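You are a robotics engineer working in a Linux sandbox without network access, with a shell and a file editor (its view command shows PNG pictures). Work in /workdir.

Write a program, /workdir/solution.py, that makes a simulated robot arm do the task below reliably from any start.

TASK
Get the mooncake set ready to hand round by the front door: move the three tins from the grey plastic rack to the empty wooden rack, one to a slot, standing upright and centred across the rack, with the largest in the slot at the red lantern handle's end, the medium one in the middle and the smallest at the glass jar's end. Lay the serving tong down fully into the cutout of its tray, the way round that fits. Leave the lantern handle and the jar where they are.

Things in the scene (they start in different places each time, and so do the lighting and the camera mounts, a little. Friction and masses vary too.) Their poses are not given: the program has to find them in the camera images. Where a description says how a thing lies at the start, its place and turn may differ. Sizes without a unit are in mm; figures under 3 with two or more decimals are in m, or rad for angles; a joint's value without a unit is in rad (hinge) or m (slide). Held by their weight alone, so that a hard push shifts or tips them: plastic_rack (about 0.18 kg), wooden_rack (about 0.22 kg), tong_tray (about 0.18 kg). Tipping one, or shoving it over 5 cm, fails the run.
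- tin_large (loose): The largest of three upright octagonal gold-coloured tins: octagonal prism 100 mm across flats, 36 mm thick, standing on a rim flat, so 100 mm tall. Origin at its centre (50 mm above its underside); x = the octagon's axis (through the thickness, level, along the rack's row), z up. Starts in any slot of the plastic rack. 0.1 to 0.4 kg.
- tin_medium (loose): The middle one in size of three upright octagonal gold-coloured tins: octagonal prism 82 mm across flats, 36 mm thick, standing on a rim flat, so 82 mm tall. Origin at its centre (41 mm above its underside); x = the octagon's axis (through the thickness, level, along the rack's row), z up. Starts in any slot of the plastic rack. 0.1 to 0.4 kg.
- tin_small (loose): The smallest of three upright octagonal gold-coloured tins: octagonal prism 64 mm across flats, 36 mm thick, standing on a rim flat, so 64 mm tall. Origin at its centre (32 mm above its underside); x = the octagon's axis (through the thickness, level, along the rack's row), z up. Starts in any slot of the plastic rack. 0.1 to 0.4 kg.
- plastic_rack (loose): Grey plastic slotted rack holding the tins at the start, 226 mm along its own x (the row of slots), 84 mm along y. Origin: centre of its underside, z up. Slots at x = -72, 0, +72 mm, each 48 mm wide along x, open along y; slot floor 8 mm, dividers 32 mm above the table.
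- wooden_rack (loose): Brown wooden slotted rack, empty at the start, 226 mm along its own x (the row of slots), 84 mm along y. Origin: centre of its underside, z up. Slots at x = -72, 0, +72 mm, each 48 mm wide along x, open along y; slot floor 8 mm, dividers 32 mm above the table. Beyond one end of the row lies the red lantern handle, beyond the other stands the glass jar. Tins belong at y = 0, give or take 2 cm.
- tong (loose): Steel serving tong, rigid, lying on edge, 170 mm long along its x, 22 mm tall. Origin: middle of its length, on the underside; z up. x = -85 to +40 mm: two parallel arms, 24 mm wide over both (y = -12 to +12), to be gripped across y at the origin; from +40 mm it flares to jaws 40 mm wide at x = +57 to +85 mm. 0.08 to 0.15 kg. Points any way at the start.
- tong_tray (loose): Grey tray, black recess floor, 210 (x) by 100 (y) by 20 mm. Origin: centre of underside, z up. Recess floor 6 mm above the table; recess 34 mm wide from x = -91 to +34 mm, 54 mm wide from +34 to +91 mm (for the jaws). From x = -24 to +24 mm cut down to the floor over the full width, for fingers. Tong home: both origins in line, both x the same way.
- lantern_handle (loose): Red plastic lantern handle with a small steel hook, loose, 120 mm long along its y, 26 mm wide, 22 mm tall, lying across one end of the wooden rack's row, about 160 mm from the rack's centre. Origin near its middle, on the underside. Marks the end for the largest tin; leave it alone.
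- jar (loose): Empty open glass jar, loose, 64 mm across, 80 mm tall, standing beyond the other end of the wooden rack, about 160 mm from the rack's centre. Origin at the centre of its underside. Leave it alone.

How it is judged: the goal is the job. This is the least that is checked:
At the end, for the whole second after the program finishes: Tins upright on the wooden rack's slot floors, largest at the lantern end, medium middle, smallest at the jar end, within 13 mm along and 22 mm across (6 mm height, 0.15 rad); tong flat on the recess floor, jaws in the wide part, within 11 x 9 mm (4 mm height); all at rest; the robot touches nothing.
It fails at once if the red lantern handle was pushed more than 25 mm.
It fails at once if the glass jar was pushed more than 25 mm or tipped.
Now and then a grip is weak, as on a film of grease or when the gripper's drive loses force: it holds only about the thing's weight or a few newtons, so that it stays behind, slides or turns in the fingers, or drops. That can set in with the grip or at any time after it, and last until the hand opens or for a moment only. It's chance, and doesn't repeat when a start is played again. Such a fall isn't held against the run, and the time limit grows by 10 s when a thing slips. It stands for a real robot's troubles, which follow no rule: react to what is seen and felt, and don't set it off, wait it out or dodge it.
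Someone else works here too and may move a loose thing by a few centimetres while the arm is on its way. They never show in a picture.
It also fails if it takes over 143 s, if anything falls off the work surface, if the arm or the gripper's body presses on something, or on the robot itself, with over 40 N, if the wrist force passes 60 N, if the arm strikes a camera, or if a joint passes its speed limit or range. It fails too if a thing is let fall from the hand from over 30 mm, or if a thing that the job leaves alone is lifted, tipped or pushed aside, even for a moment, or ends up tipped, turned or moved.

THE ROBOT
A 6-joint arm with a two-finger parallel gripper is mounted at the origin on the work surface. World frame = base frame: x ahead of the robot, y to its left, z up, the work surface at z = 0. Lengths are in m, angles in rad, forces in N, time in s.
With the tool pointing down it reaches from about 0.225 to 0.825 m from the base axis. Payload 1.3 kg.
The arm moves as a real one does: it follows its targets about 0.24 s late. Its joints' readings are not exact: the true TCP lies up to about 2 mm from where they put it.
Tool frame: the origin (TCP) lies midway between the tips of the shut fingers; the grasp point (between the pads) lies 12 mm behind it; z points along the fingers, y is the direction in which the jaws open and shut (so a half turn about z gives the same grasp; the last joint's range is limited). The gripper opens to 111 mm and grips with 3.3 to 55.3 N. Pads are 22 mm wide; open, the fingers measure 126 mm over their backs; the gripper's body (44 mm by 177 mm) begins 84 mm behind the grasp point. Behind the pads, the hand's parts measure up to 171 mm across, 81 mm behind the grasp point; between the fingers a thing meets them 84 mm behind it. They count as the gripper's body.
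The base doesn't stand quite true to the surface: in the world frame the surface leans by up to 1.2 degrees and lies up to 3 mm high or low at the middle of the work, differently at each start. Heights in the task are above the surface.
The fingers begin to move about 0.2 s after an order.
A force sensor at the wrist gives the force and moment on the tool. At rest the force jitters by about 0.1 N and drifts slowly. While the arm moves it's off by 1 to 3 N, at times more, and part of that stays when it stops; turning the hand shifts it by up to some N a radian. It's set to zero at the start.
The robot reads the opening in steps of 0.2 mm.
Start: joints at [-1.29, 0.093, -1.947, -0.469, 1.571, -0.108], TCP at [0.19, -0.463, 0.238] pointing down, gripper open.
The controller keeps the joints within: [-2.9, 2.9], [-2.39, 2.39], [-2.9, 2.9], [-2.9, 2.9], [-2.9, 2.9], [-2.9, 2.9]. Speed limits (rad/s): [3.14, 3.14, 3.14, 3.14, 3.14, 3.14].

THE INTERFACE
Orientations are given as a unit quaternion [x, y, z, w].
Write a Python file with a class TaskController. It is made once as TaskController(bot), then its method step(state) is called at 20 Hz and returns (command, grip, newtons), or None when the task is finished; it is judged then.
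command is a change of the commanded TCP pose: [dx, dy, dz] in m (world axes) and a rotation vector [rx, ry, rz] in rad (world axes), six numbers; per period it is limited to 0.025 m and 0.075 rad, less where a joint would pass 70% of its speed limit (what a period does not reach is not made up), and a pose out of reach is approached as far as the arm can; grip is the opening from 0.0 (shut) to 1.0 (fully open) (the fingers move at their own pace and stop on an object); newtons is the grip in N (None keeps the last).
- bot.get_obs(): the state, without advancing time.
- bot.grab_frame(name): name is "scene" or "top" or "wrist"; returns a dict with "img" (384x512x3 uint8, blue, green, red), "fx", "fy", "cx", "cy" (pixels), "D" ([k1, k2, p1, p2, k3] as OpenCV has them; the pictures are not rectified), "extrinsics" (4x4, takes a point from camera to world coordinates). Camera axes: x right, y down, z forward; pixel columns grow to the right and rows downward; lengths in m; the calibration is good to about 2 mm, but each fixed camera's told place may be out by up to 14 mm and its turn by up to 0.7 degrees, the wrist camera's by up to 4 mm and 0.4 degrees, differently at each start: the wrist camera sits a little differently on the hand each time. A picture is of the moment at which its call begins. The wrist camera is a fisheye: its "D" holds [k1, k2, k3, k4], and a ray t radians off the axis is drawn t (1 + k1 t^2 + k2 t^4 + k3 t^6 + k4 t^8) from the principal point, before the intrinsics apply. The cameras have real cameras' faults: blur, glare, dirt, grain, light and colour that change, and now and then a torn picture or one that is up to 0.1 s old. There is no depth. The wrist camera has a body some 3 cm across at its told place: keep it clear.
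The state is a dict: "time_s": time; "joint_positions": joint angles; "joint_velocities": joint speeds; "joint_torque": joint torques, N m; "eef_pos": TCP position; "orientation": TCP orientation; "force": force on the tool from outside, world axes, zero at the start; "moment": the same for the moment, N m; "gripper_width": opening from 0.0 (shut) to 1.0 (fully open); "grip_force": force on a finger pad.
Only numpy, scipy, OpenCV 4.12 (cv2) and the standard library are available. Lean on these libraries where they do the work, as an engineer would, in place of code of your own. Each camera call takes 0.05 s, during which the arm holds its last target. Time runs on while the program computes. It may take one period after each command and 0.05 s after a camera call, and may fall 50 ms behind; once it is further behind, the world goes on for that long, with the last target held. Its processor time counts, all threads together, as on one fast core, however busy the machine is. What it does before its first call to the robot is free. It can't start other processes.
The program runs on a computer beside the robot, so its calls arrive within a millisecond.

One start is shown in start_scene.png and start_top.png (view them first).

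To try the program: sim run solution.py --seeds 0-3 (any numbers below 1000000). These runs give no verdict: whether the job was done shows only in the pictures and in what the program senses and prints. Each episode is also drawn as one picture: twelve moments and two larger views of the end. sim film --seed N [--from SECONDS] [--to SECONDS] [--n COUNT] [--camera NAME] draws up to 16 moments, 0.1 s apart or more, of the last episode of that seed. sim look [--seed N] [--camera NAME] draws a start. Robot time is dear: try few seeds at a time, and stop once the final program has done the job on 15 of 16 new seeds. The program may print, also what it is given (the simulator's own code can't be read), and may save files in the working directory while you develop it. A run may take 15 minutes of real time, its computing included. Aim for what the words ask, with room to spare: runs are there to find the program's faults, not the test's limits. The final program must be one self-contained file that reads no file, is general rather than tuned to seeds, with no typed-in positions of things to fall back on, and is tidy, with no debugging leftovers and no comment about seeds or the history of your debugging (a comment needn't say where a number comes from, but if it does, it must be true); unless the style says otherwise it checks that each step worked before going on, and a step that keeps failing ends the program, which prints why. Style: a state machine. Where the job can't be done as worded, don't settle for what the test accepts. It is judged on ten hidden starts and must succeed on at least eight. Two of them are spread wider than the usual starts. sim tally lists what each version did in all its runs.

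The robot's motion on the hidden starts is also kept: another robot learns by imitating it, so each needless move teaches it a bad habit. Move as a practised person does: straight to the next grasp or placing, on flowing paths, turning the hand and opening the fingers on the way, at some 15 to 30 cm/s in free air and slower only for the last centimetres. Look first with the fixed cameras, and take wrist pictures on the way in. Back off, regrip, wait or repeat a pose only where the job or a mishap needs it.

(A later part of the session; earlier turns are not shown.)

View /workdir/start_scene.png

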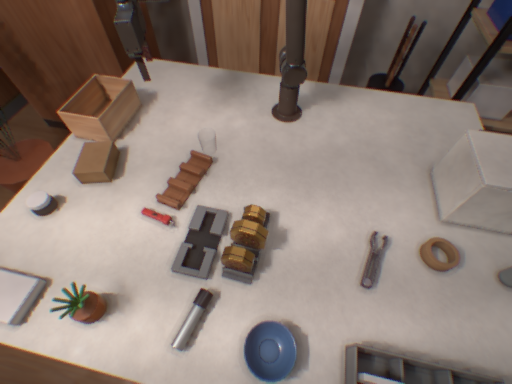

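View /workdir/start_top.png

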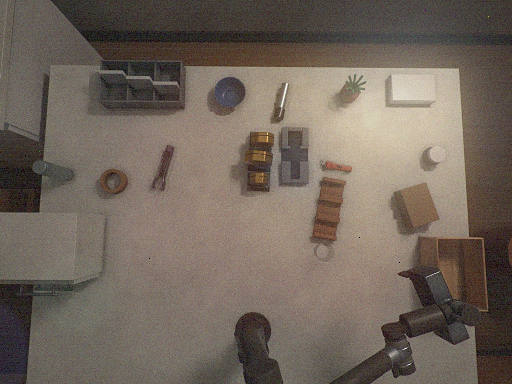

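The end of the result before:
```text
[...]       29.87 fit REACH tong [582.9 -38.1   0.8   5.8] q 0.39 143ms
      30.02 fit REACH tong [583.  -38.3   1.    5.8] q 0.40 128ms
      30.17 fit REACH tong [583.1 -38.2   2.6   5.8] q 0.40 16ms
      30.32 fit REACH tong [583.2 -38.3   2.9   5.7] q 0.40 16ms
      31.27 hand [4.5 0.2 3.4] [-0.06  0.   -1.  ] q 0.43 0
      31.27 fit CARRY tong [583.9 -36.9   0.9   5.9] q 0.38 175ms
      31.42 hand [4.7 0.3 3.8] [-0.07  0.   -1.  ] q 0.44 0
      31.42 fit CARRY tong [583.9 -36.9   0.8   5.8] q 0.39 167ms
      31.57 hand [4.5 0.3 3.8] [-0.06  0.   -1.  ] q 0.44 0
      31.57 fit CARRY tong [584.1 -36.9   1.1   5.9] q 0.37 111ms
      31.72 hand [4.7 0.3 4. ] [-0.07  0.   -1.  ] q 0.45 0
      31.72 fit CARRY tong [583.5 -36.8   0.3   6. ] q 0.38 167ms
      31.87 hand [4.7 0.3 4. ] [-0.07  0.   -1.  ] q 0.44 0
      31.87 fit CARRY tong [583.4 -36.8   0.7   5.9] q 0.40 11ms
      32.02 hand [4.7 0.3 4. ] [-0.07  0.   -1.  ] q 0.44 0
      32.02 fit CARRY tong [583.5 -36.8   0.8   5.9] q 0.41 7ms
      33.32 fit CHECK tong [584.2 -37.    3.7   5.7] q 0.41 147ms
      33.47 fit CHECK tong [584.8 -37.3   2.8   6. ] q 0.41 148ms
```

```bash
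cd /workdir; python3 dev/tr.py 103 21.2 23.6 | cut -c1-140 | awk '/hand|fit/ || NR%3==0'; python3 dev/tr.py 103 26.6 27.5 | cut -c1-140; cd dev; cat > t28.py <<'E'
from lib import *
from multiprocessing import Pool
top=MODELS[TONG]; full=Model(top.prisms,2.5*MM); k=np.abs(full.tangents[:,2])<.5; full.points,full.tangents=full.points[k],full.tangents[k]
def run(s):
    A=fits(s); F=[f for f in A if f['state']=='REACH' and f['name']==TONG]; F=[f for f in F if f['t']<F[0]['t']+3]; r=[]
    for m in (full,top):
        tr=Track(m,F[0]['before'])
        for f in F: tr.follow(mkview(f),f['hand']+World(f['poses'],None).solids([TONG]))
        r.append(tr.T[2,3]*1000)
    W=World(A[-1]['poses'],None)
    for n in (PLASTIC,WOOD,TRAY): W.measure_table(n)
    return [s,W.table(tr.T[:2,3])*1000,*r]
with Pool(4) as P: print(np.array(P.map(run,(0,46,48,49,6,5,4,7,9,10,11,12,103))).round(1))
E
OPENBLAS_NUM_THREADS=1 python3 t28.py
```

```text
21.33 REACH [477.8  93.5 110.   49.5] [509.9  50.8 114.2  31.8] tr [-1.  -7.1  5.5] F [-0.9  0.9 -0.2] w50.0 g0 5ms
21.48 REACH [462.8 115.9 110.   58.9] [494.8  73.5 113.9  41.2] tr [-0.7 -7.1  5.8] F [-1.2  0.9 -0.5] w50.0 g0 3ms
      21.58 fit REACH tong [406.9 160.9  -8.7  80.8] q 0.30 143ms
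21.58 REACH [447.2 131.  108.2  65.8] [484.8  88.5 113.7  47.4] tr [-0.6 -7.1  6. ] F [-0.7  1.3  0.2] w50.0 g0 187ms
      21.73 fit REACH tong [407.7 160.4  -7.6  81.1] q 0.30 119ms
21.73 REACH [431.  143.1  97.   72. ] [470.4 110.5 113.5  56.2] tr [-0.2 -7.   6.4] F [-1.1  1.  -0.5] w50.0 g0 158ms
      21.88 fit REACH tong [409.2 159.6  -4.   81.8] q 0.29 135ms
21.88 REACH [419.7 151.4  82.7  76.4] [454.4 129.5 110.5  63.8] tr [ 0.2 -6.5  6.8] F [-1.   2.5 -0.9] w50.0 g0 179ms
      22.03 fit REACH tong [410.8 158.1  -6.5  80.9] q 0.26 145ms
22.03 REACH [413.4 156.3  68.6  79.1] [439.3 141.5 102.9  69.9] tr [ 0.7 -5.7  7.5] F [-1.4  1.7 -0.9] w50.0 g0 166ms
      22.18 fit REACH tong [409.8 158.3  -6.7  80.4] q 0.30 119ms
22.18 REACH [410.8 157.8  50.8  80.4] [427.6 151.7  92.4  74.7] tr [ 1.6 -4.6  9.4] F [-2.6  1.2 -0.1] w50.0 g0 135ms
      22.33 fit REACH tong [409.7 158.5  -5.9  80.4] q 0.34 12ms
22.33 REACH [410.  158.2  30.1  80.5] [419.6 157.2  77.1  77.9] tr [ 2.4 -3.4 10.8] F [-2.3  1.   0.3] w50.0 g0 28ms
      22.48 fit REACH tong [409.7 158.5  -5.9  80.5] q 0.34 20ms
22.48 REACH [409.8 158.4  15.7  80.4] [415.3 159.2  58.5  79.6] tr [ 3.1 -2.7 11.5] F [-2.3  1.   0.5] w50.0 g0 39ms
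      22.63 fit REACH tong [409.9 158.4  -7.   80.5] q 0.34 20ms
22.63 REACH [409.7 158.4   6.8  80.5] [412.9 159.4  38.8  80.2] tr [ 3.7 -2.3 11.8] F [-2.1  0.5 -0.1] w50.0 g0 37ms
22.83 REACH [409.7 158.5   2.6  80.5] [411.7 159.2  18.6  80.4] tr [ 4.2 -2.1 12. ] F [-1.4  1.3 -0.2] w50.0 g0 3ms
22.98 GRIP [409.7 158.5   0.9  80.5] [408.7 157.6   6.5  80.4] tr [ 4.  -2.3 11.4] F [-1.8  1.   0. ] w50.0 g0 3ms
23.13 GRIP [409.7 158.5   0.3  80.5] [405.8 156.4  -1.1  80.3] tr [ 2.5 -3.1  9.7] F [-1.7  1.2 -0.6] w50.0 g0 1ms
23.28 GRIP [409.7 158.5   0.1  80.5] [406.7 155.   -3.   80.2] tr [ 1.4 -4.1  8.1] F [-0.8  1.1  0.8] w40.1 g1 1ms
23.43 CARRY [409.7 158.5   2.6  80.5] [407.5 153.5  -3.   79.9] tr [-4.7 -8.   7.1] F [-2.1  1.2  4.2] w23.9 g22 8ms
23.58 CARRY [410.8 157.2  24.7  80. ] [407.5 153.6  -3.   79.9] tr [-2.9 -8.5  6.1] F [-3.9  0.2  8.4] w23.9 g22 9ms
26.63 SET_D [581.7 -49.5   1.9   5.3] [581.  -49.7   6.7   5.3] tr [-1.1 -5.7  4.8] F [-0.6  1.6 -1. ] w23.9 g22 0ms
26.68 SET_D [581.7 -49.5   1.1   5.3] [581.  -49.7   5.7   5.3] tr [-1.2 -5.7  4.8] F [-0.7  1.6 -1.1] w23.9 g22 2ms
26.73 SET_D [581.7 -49.5   0.3   5.3] [581.  -49.6   4.9   5.3] tr [-1.3 -5.7  4.8] F [-0.6  1.5 -0.6] w23.9 g22 1ms
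26.78 SET_D [581.7 -49.5  -0.5   5.3] [581.3 -49.7   4.4   5.3] tr [-1.3 -5.7  4.8] F [-1.4  1.5  1.7] w23.9 g22 1ms
26.83 RELEA [581.7 -50.3   4.3   5.3] [581.7 -50.3   4.3   5.3] tr [-1.2 -5.9  5. ] F [-0.8  1.4  3. ] w23.9 g22 2ms
26.88 RELEA [581.7 -50.3   4.3   5.3] [582.1 -50.6   4.1   5.3] tr [-1.2 -5.9  5. ] F [-2.4  1.5  5.7] w23.9 g22 1ms
26.93 RELEA [581.7 -50.3   4.3   5.3] [582.5 -50.7   4.1   5.3] tr [-1.2 -5.9  5. ] F [-2.3  1.5  6.9] w23.9 g22 1ms
26.98 RELEA [581.7 -50.3   4.3   5.3] [582.5 -50.7   4.1   5.3] tr [-1.2 -5.9  5. ] F [-1.9  1.5  6.1] w23.9 g22 3ms
27.03 RELEA [581.7 -50.3   4.3   5.3] [582.5 -50.7   4.1   5.3] tr [-1.2 -5.9  5. ] F [-2.1  1.5  6.4] w23.9 g22 1ms
      27.08 fit CHECK tong [588.1 -50.2   3.8   5.1] q 0.41 163ms
27.08 CHECK [581.7 -50.3  14.3   5.3] [582.5 -52.    4.1   5.4] tr [-7.2 -5.4  5. ] F [0.8 0.9 0.6] w27.3 g0 182ms
27.18 CHECK [581.7 -50.3  21.8   5.3] [582.4 -54.4   4.3   4.7] tr [-5.  -6.9  5.2] F [-0.2 -1.3  3.3] w41.0 g1 1ms
      27.23 fit CHECK tong [587.6 -41.3   3.6   5.1] q 0.40 155ms
27.23 CHECK [581.7 -50.3  43.1   5.3] [582.4 -52.6   4.1   4.8] tr [-4.2 -7.2  5.2] F [-0.3 -0.1  5.5] w46.8 g3 176ms
27.33 CHECK [581.7 -50.3  51.3   5.3] [579.6 -51.2   4.1   4.8] tr [-4.7 -7.1  3.3] F [0.7 0.4 0.4] w49.5 g0 1ms
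      27.38 fit CHECK tong [584.6 -38.4   2.4   6. ] q 0.40 160ms
27.38 CHECK [581.7 -50.3  65.1   5.3] [577.  -49.3   5.    5. ] tr [-5.4 -6.7  2.1] F [-0.7  1.3 -2.2] w49.9 g0 177ms
27.48 CHECK [581.7 -50.3  69.8   5.3] [578.8 -46.9  20.    5.1] tr [-6.  -5.6  0.3] F [-0.7  1.1  0.4] w50.0 g0 2ms
[[  0.    1.5   0.7  -1.4]
 [ 46.    2.9  -0.8  -2.6]
 [ 48.    0.2 -17.6  -3.9]
 [ 49.    6.2   5.4   4. ]
 [  6.    3.9   2.4   2. ]
 [  5.   -1.4  -5.9  -5.8]
 [  4.   -0.    0.7   0.9]
 [  7.    5.2   3.7   3.4]
 [  9.   -0.6   0.7   0.1]
 [ 10.    3.3   0.9   0.5]
 [ 11.   -1.4  -4.1  -4.5]
 [ 12.    5.5   3.2   2.6]
 [103.    0.7  -5.1  -5.9]]
```

```bash
cd /workdir && cat > /tmp/e.py <<'E'
import sys,re; sys.path.insert(0,'dev'); from ed import sub
sub('e_plan','TONG_GRASP = level(0, 0, 6 * MM)','TONG_GRASP = level(0, 0, 9 * MM)')
sub('f_ctrl','''        self.opening = self.job.opening
        if self.arm.opening > self.job.width + 2 * MM:''','''        self.opening = self.job.opening
        self.climb_to(self.start[2] + 3 * MM)       # takes the pressure off, so that the fingers drag nothing along
        if self.arm.opening > self.job.width + 2 * MM:''',
'''    def knocked_over(self''','''    def look_for_support(self, name, T, view, hand):
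        """Finds the rack or tray that a thing seen at T belongs in again, as it may have been pushed."""
        world, support = self.world, home(name)[0]
        track = Track(MODELS[support], world.poses[support])
        track.follow(view, hand + world.solids(without=[support, name]) + [(MODELS[name], T)])
        if track.agreement > SURE_AGREEMENT:
            world.move(support, track.T)

    def knocked_over(self''',
'''            self.track.follow(view, hand + world.solids(without=[job.name]), tilt=0.03)
''','''            self.track.follow(view, hand + world.solids(without=[job.name]), tilt=0.03)
            if job.support and self.track.steady() and not is_home(world, job.name, self.track.T):
                self.look_for_support(job.name, self.track.T, view, hand)
''','''        if merit > 0.23:
''','''        if merit > 0.23:
            self.look_for_support(name, T, view, hand)
''')
E
python3 /tmp/e.py; cd dev; cat > t29.py <<'E'
from lib import *
from multiprocessing import Pool
def run(s):
    out=[]
    for f in fits(s):
        if f['state']=='CHECK':
            n=f['name']; sup=home(n)[0]; W=World(f['poses'],None); tr=Track(MODELS[sup],W.poses[sup])
            tr.follow(mkview(f),f['hand']+W.solids([sup,n])+[(MODELS[n],f['T'])]); out.append((s,'check',n,show(np.linalg.inv(W.poses[sup])@tr.T),round(tr.agreement,2)))
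    for e in events(s):
        if e[0]=='frame' and e[1]=='wrist': fr=e
        if e[0]=='fallen':
            v=View(fr[3],True); v.camera=e[2]; st=fr[2]; T=tool(st); w=st['gripper_width']*.111
            hand=[(f,T@pose((0,k*w/2,0))) for k,f in FINGERS.items()]+[(HAND_BODY,T)]
            n=e[4]; sup=home(n)[0]; W=World(e[5],None); tr=Track(MODELS[sup],W.poses[sup])
            tr.follow(v,hand+W.solids([sup,n])+[(MODELS[n],e[3][0])]); out.append((s,'find %.2f'%np.linalg.norm((W.poses[sup]-e[3][0])[:2,3]),n,show(np.linalg.inv(W.poses[sup])@tr.T),round(tr.agreement,2)))
    return out
with Pool(4) as P:
    for r in sum(P.map(run,(7,9,10,11,103)),[]):
        if r[1]!='check' or r[0] in (11,103): print(*r)
E
OPENBLAS_NUM_THREADS=1 python3 t29.py
```

```text
7 find 0.11 large tin [0.2 0.6 2.1 0.2] 0.39
7 find 0.26 large tin [-0.  0.  0.  0.] 0.0
7 find 0.15 small tin [ 0.8  1.3  3.4 -0.5] 0.37
7 find 0.12 medium tin [ 0.5  1.   2.  -0.1] 0.35
7 find 0.05 tong [-0.9  0.4 -0.6 -0.5] 0.43
9 find 0.32 large tin [ 0.  0.  0. -0.] 0.0
9 find 0.12 tong [ 0.1  0.2  1.2 -1. ] 0.4
9 find 0.33 small tin [-0.  0.  0. -0.] 0.0
9 find 0.11 medium tin [-0.3 -0.5  0.9  0.6] 0.32
10 find 0.11 small tin [-1.1 -0.4  2.  -0.3] 0.36
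10 find 0.11 small tin [-2.4  1.3  1.6 -3.3] 0.34
10 find 0.02 medium tin [-0.7 -0.9  1.5 -0.4] 0.33
11 check large tin [ 0.5 -0.5  0.2 -0.1] 0.36
11 check large tin [ 0.5 -0.6  0.4 -0.2] 0.35
11 check tong [ 0.  -0.  -0.1  0.2] 0.38
11 check tong [-0.   0.2 -0.2 -0. ] 0.38
11 check small tin [ 0.4  0.3  2.6 -0.1] 0.27
11 check small tin [ 0.4 -0.   2.1 -0.1] 0.27
11 check medium tin [ 0. -0.  0. -0.] 0.0
11 check medium tin [ 0. -0.  0. -0.] 0.0
11 check medium tin [-1.9 -1.6 -2.9 -0. ] 0.28
11 check medium tin [-1.8 -1.6 -3.4 -0. ] 0.27
11 find 0.02 medium tin [ 0.4 -1.4  0.2 -0.3] 0.35
103 check large tin [-0.9 -0.4 -1.  -0.2] 0.35
103 check large tin [-0.6 -0.2 -0.8 -0.1] 0.33
103 check small tin [ 0.2  0.3 -0.5  0.3] 0.34
103 check small tin [-0.   0.5  0.5  0.2] 0.33
103 check tong [ 0.3  0.1  0.1 -0.1] 0.39
103 check tong [ 0.3  9.3  0.1 -0.3] 0.35
103 check tong [-2.8 12.3 -0.   0.6] 0.38
103 check tong [-3.  12.6 -1.   0.6] 0.37
103 check tong [-3.2 12.6 -1.2  0.7] 0.38
103 check tong [-3.3 12.8 -1.7  0.6] 0.4
103 check tong [-3.4 12.8 -1.6  0.7] 0.41
103 check tong [ 0.2 -0.  -0.9 -0.1] 0.41
103 check tong [ 0.3 -0.2 -0.8 -0. ] 0.39
103 check medium tin [-0.3 -0.1  1.6 -0.2] 0.33
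103 check medium tin [-0.1 -0.2  1.6 -0.4] 0.33
103 find 0.01 tong [-3.7 13.  -2.5  0.6] 0.43
```

```bash
cd /workdir; cat parts/*.py > solution.py; python3 -m pyflakes solution.py; awk 'length>120{print FNR}' solution.py; md5sum solution.py; sim run solution.py --seeds 104-107 | sed 's/(forces smoothed.*limit)//'
cat > dev/finals.py <<'E'
import sys,glob,os,cv2,numpy as np
ims=[]
for s in sys.argv[1:]:
    f=max(glob.glob(f'/workdir/pics/film_*_{s}.png'),key=os.path.getmtime); im=cv2.imread(f)
    big=im[675:]; sc=cv2.resize(im[450:675,900:1200],None,fx=2,fy=2,interpolation=cv2.INTER_CUBIC)
    row=np.hstack([big,sc[:big.shape[0]]]); row=np.clip(row*min(2.,130/np.median(row)),0,255).astype('u1'); cv2.putText(row,s,(150,30),0,1,(0,0,255),2); ims.append(row)
cv2.imwrite('/workdir/pics/a.png',np.vstack(ims))
E
python3 dev/finals.py 104 105 106 107; cp pics/a.png pics/b.png; python3 dev/finals.py 100 101 102
```

View /workdir/pics/b.png

View /workdir/pics/a.png

```text
58aa4e45ec5387d1cbea17537a86eb3b  solution.py
seed 104: ran (31.84 s, 0.24 s of it while the program computed)
  peaks : {'wrist_N': 7.72, 'joint_speed': 0.39}
seed 105: ran (28.59 s, 0.34 s of it while the program computed)
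  peaks : {'wrist_N': 7.43, 'joint_speed': 0.4}; upsets: ['tong was moved 29 mm at 2.7 s']
seed 106: ran (36.37 s, 0.52 s of it while the program computed)
  peaks : {'wrist_N': 5.42, 'joint_speed': 0.39}
  printed:
    11.9 s: the small tin slipped out of the fingers.
seed 107: ran (30.16 s, 0.26 s of it while the program computed)
  peaks : {'wrist_N': 5.84, 'joint_speed': 0.38}
seed 104 drawn, picture: /workdir/pics/film_87_104.png
seed 105 drawn, picture: /workdir/pics/film_87_105.png
seed 106 drawn, picture: /workdir/pics/film_87_106.png
seed 107 drawn, picture: /workdir/pics/film_87_107.png
4 run
```

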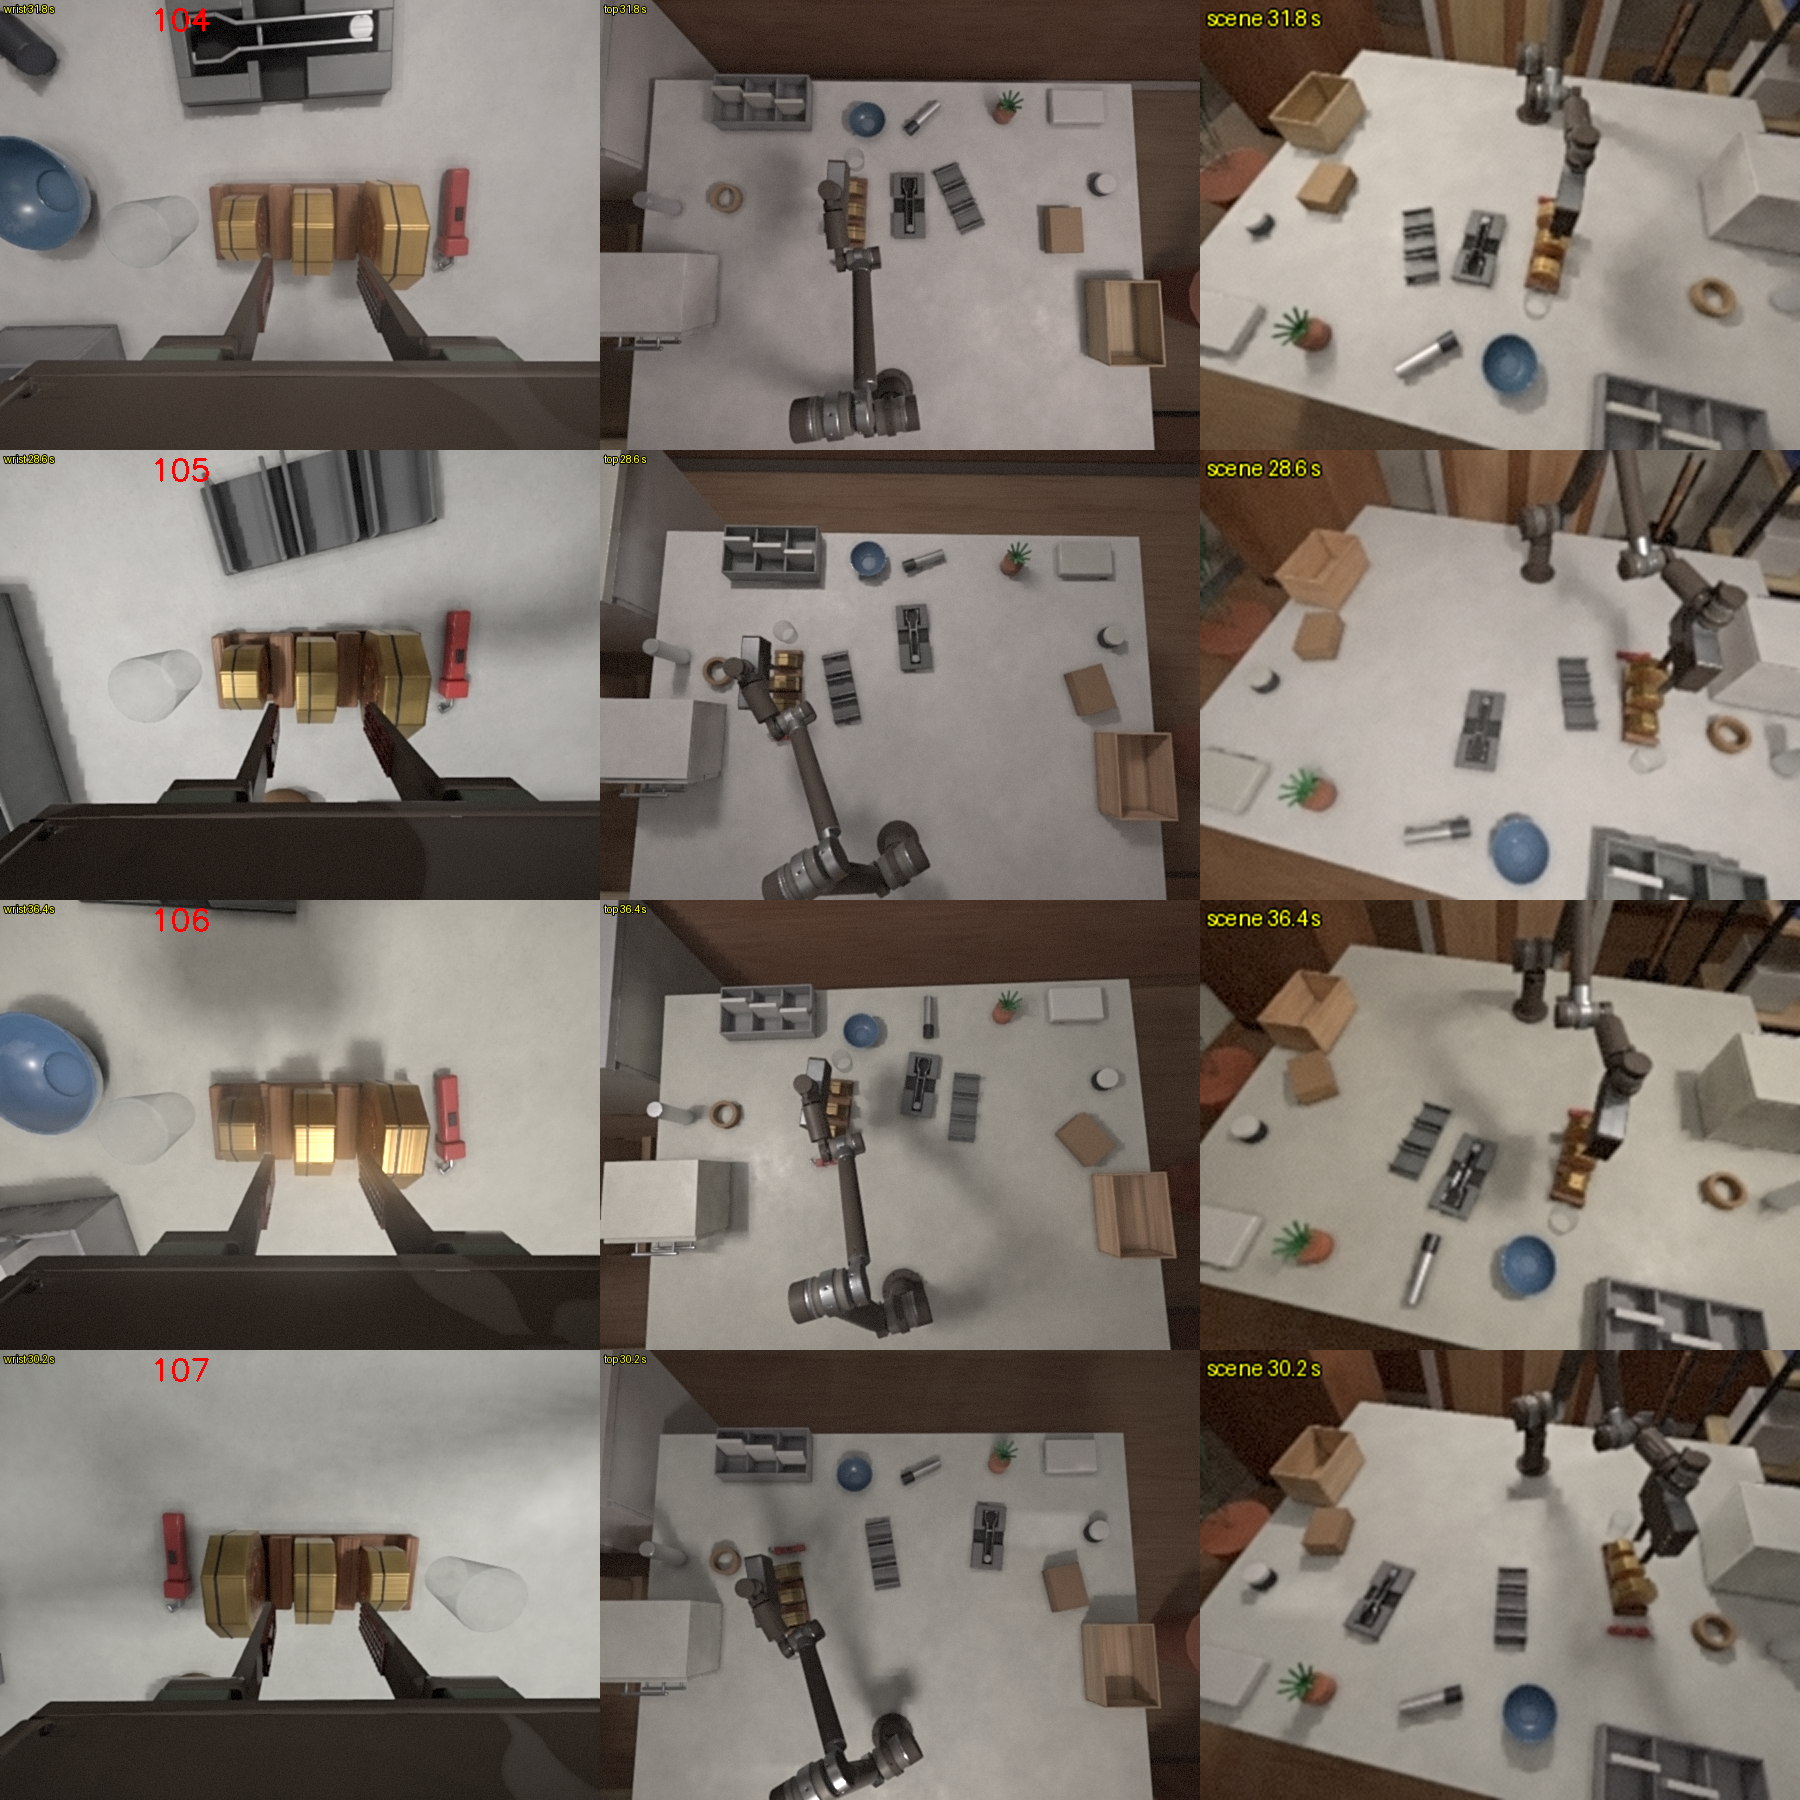

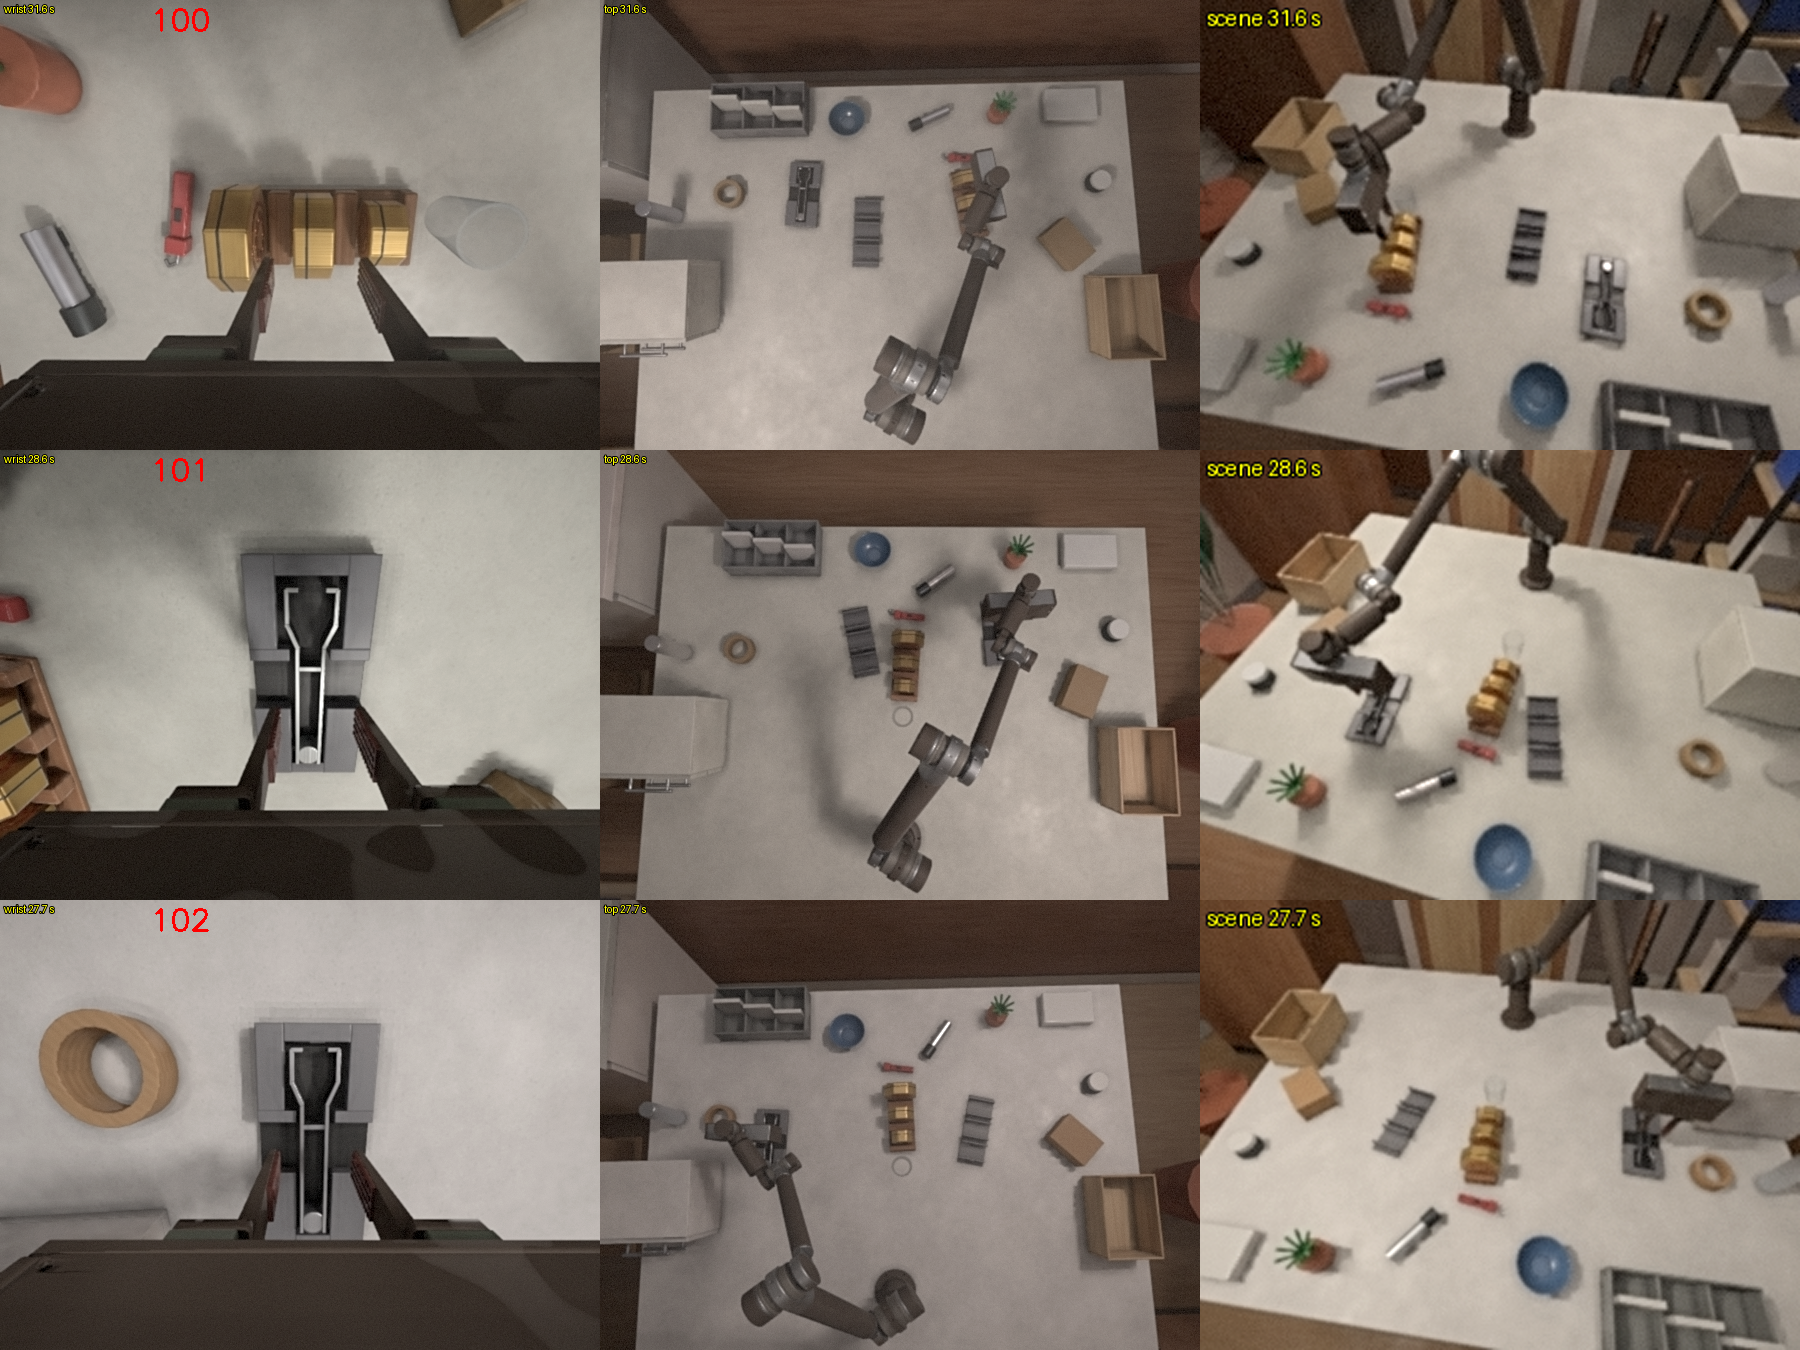

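```bash
cd /workdir; sim run solution.py --seeds 108-111 | sed 's/(forces smoothed.*limit)//' | grep -v drawn; python3 dev/finals.py 108 109 110 111; sim tally | tail -3; sim film --seed 106 --from 9.5 --to 16 --n 16 --camera wrist
```

View /workdir/pics/a.png

```text
seed 108: ran (41.03 s, 0.97 s of it while the program computed)
  peaks : {'wrist_N': 6.45, 'joint_speed': 0.38}; upsets: ['tong was moved 27 mm at 6.0 s']
  printed:
    13.2 s: the tong is held too weakly.
seed 109: ran (34.86 s, 0.31 s of it while the program computed)
  peaks : {'wrist_N': 5.22, 'joint_speed': 0.26}
seed 110: ran (32.28 s, 0.28 s of it while the program computed)
  peaks : {'wrist_N': 5.74, 'joint_speed': 0.33}
seed 111: ran (28.24 s, 0.14 s of it while the program computed)
  peaks : {'wrist_N': 12.76, 'joint_speed': 0.41}
4 run
version 11, solution.py: 4 runs, on seeds 100-103; peak wrist force 8 N, highest fall 2 mm, largest shift of a thing to be left alone 1 mm
version 12, dev/logged.py: 1 runs, on seeds 103; peak wrist force 8 N, highest fall 1 mm, largest shift of a thing to be left alone 0 mm
version 13, solution.py as it stands: 8 runs, on seeds 104-111; peak wrist force 13 N, highest fall 0 mm, largest shift of a thing to be left alone 0 mm
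picture: /workdir/pics/part_1_106.png
```

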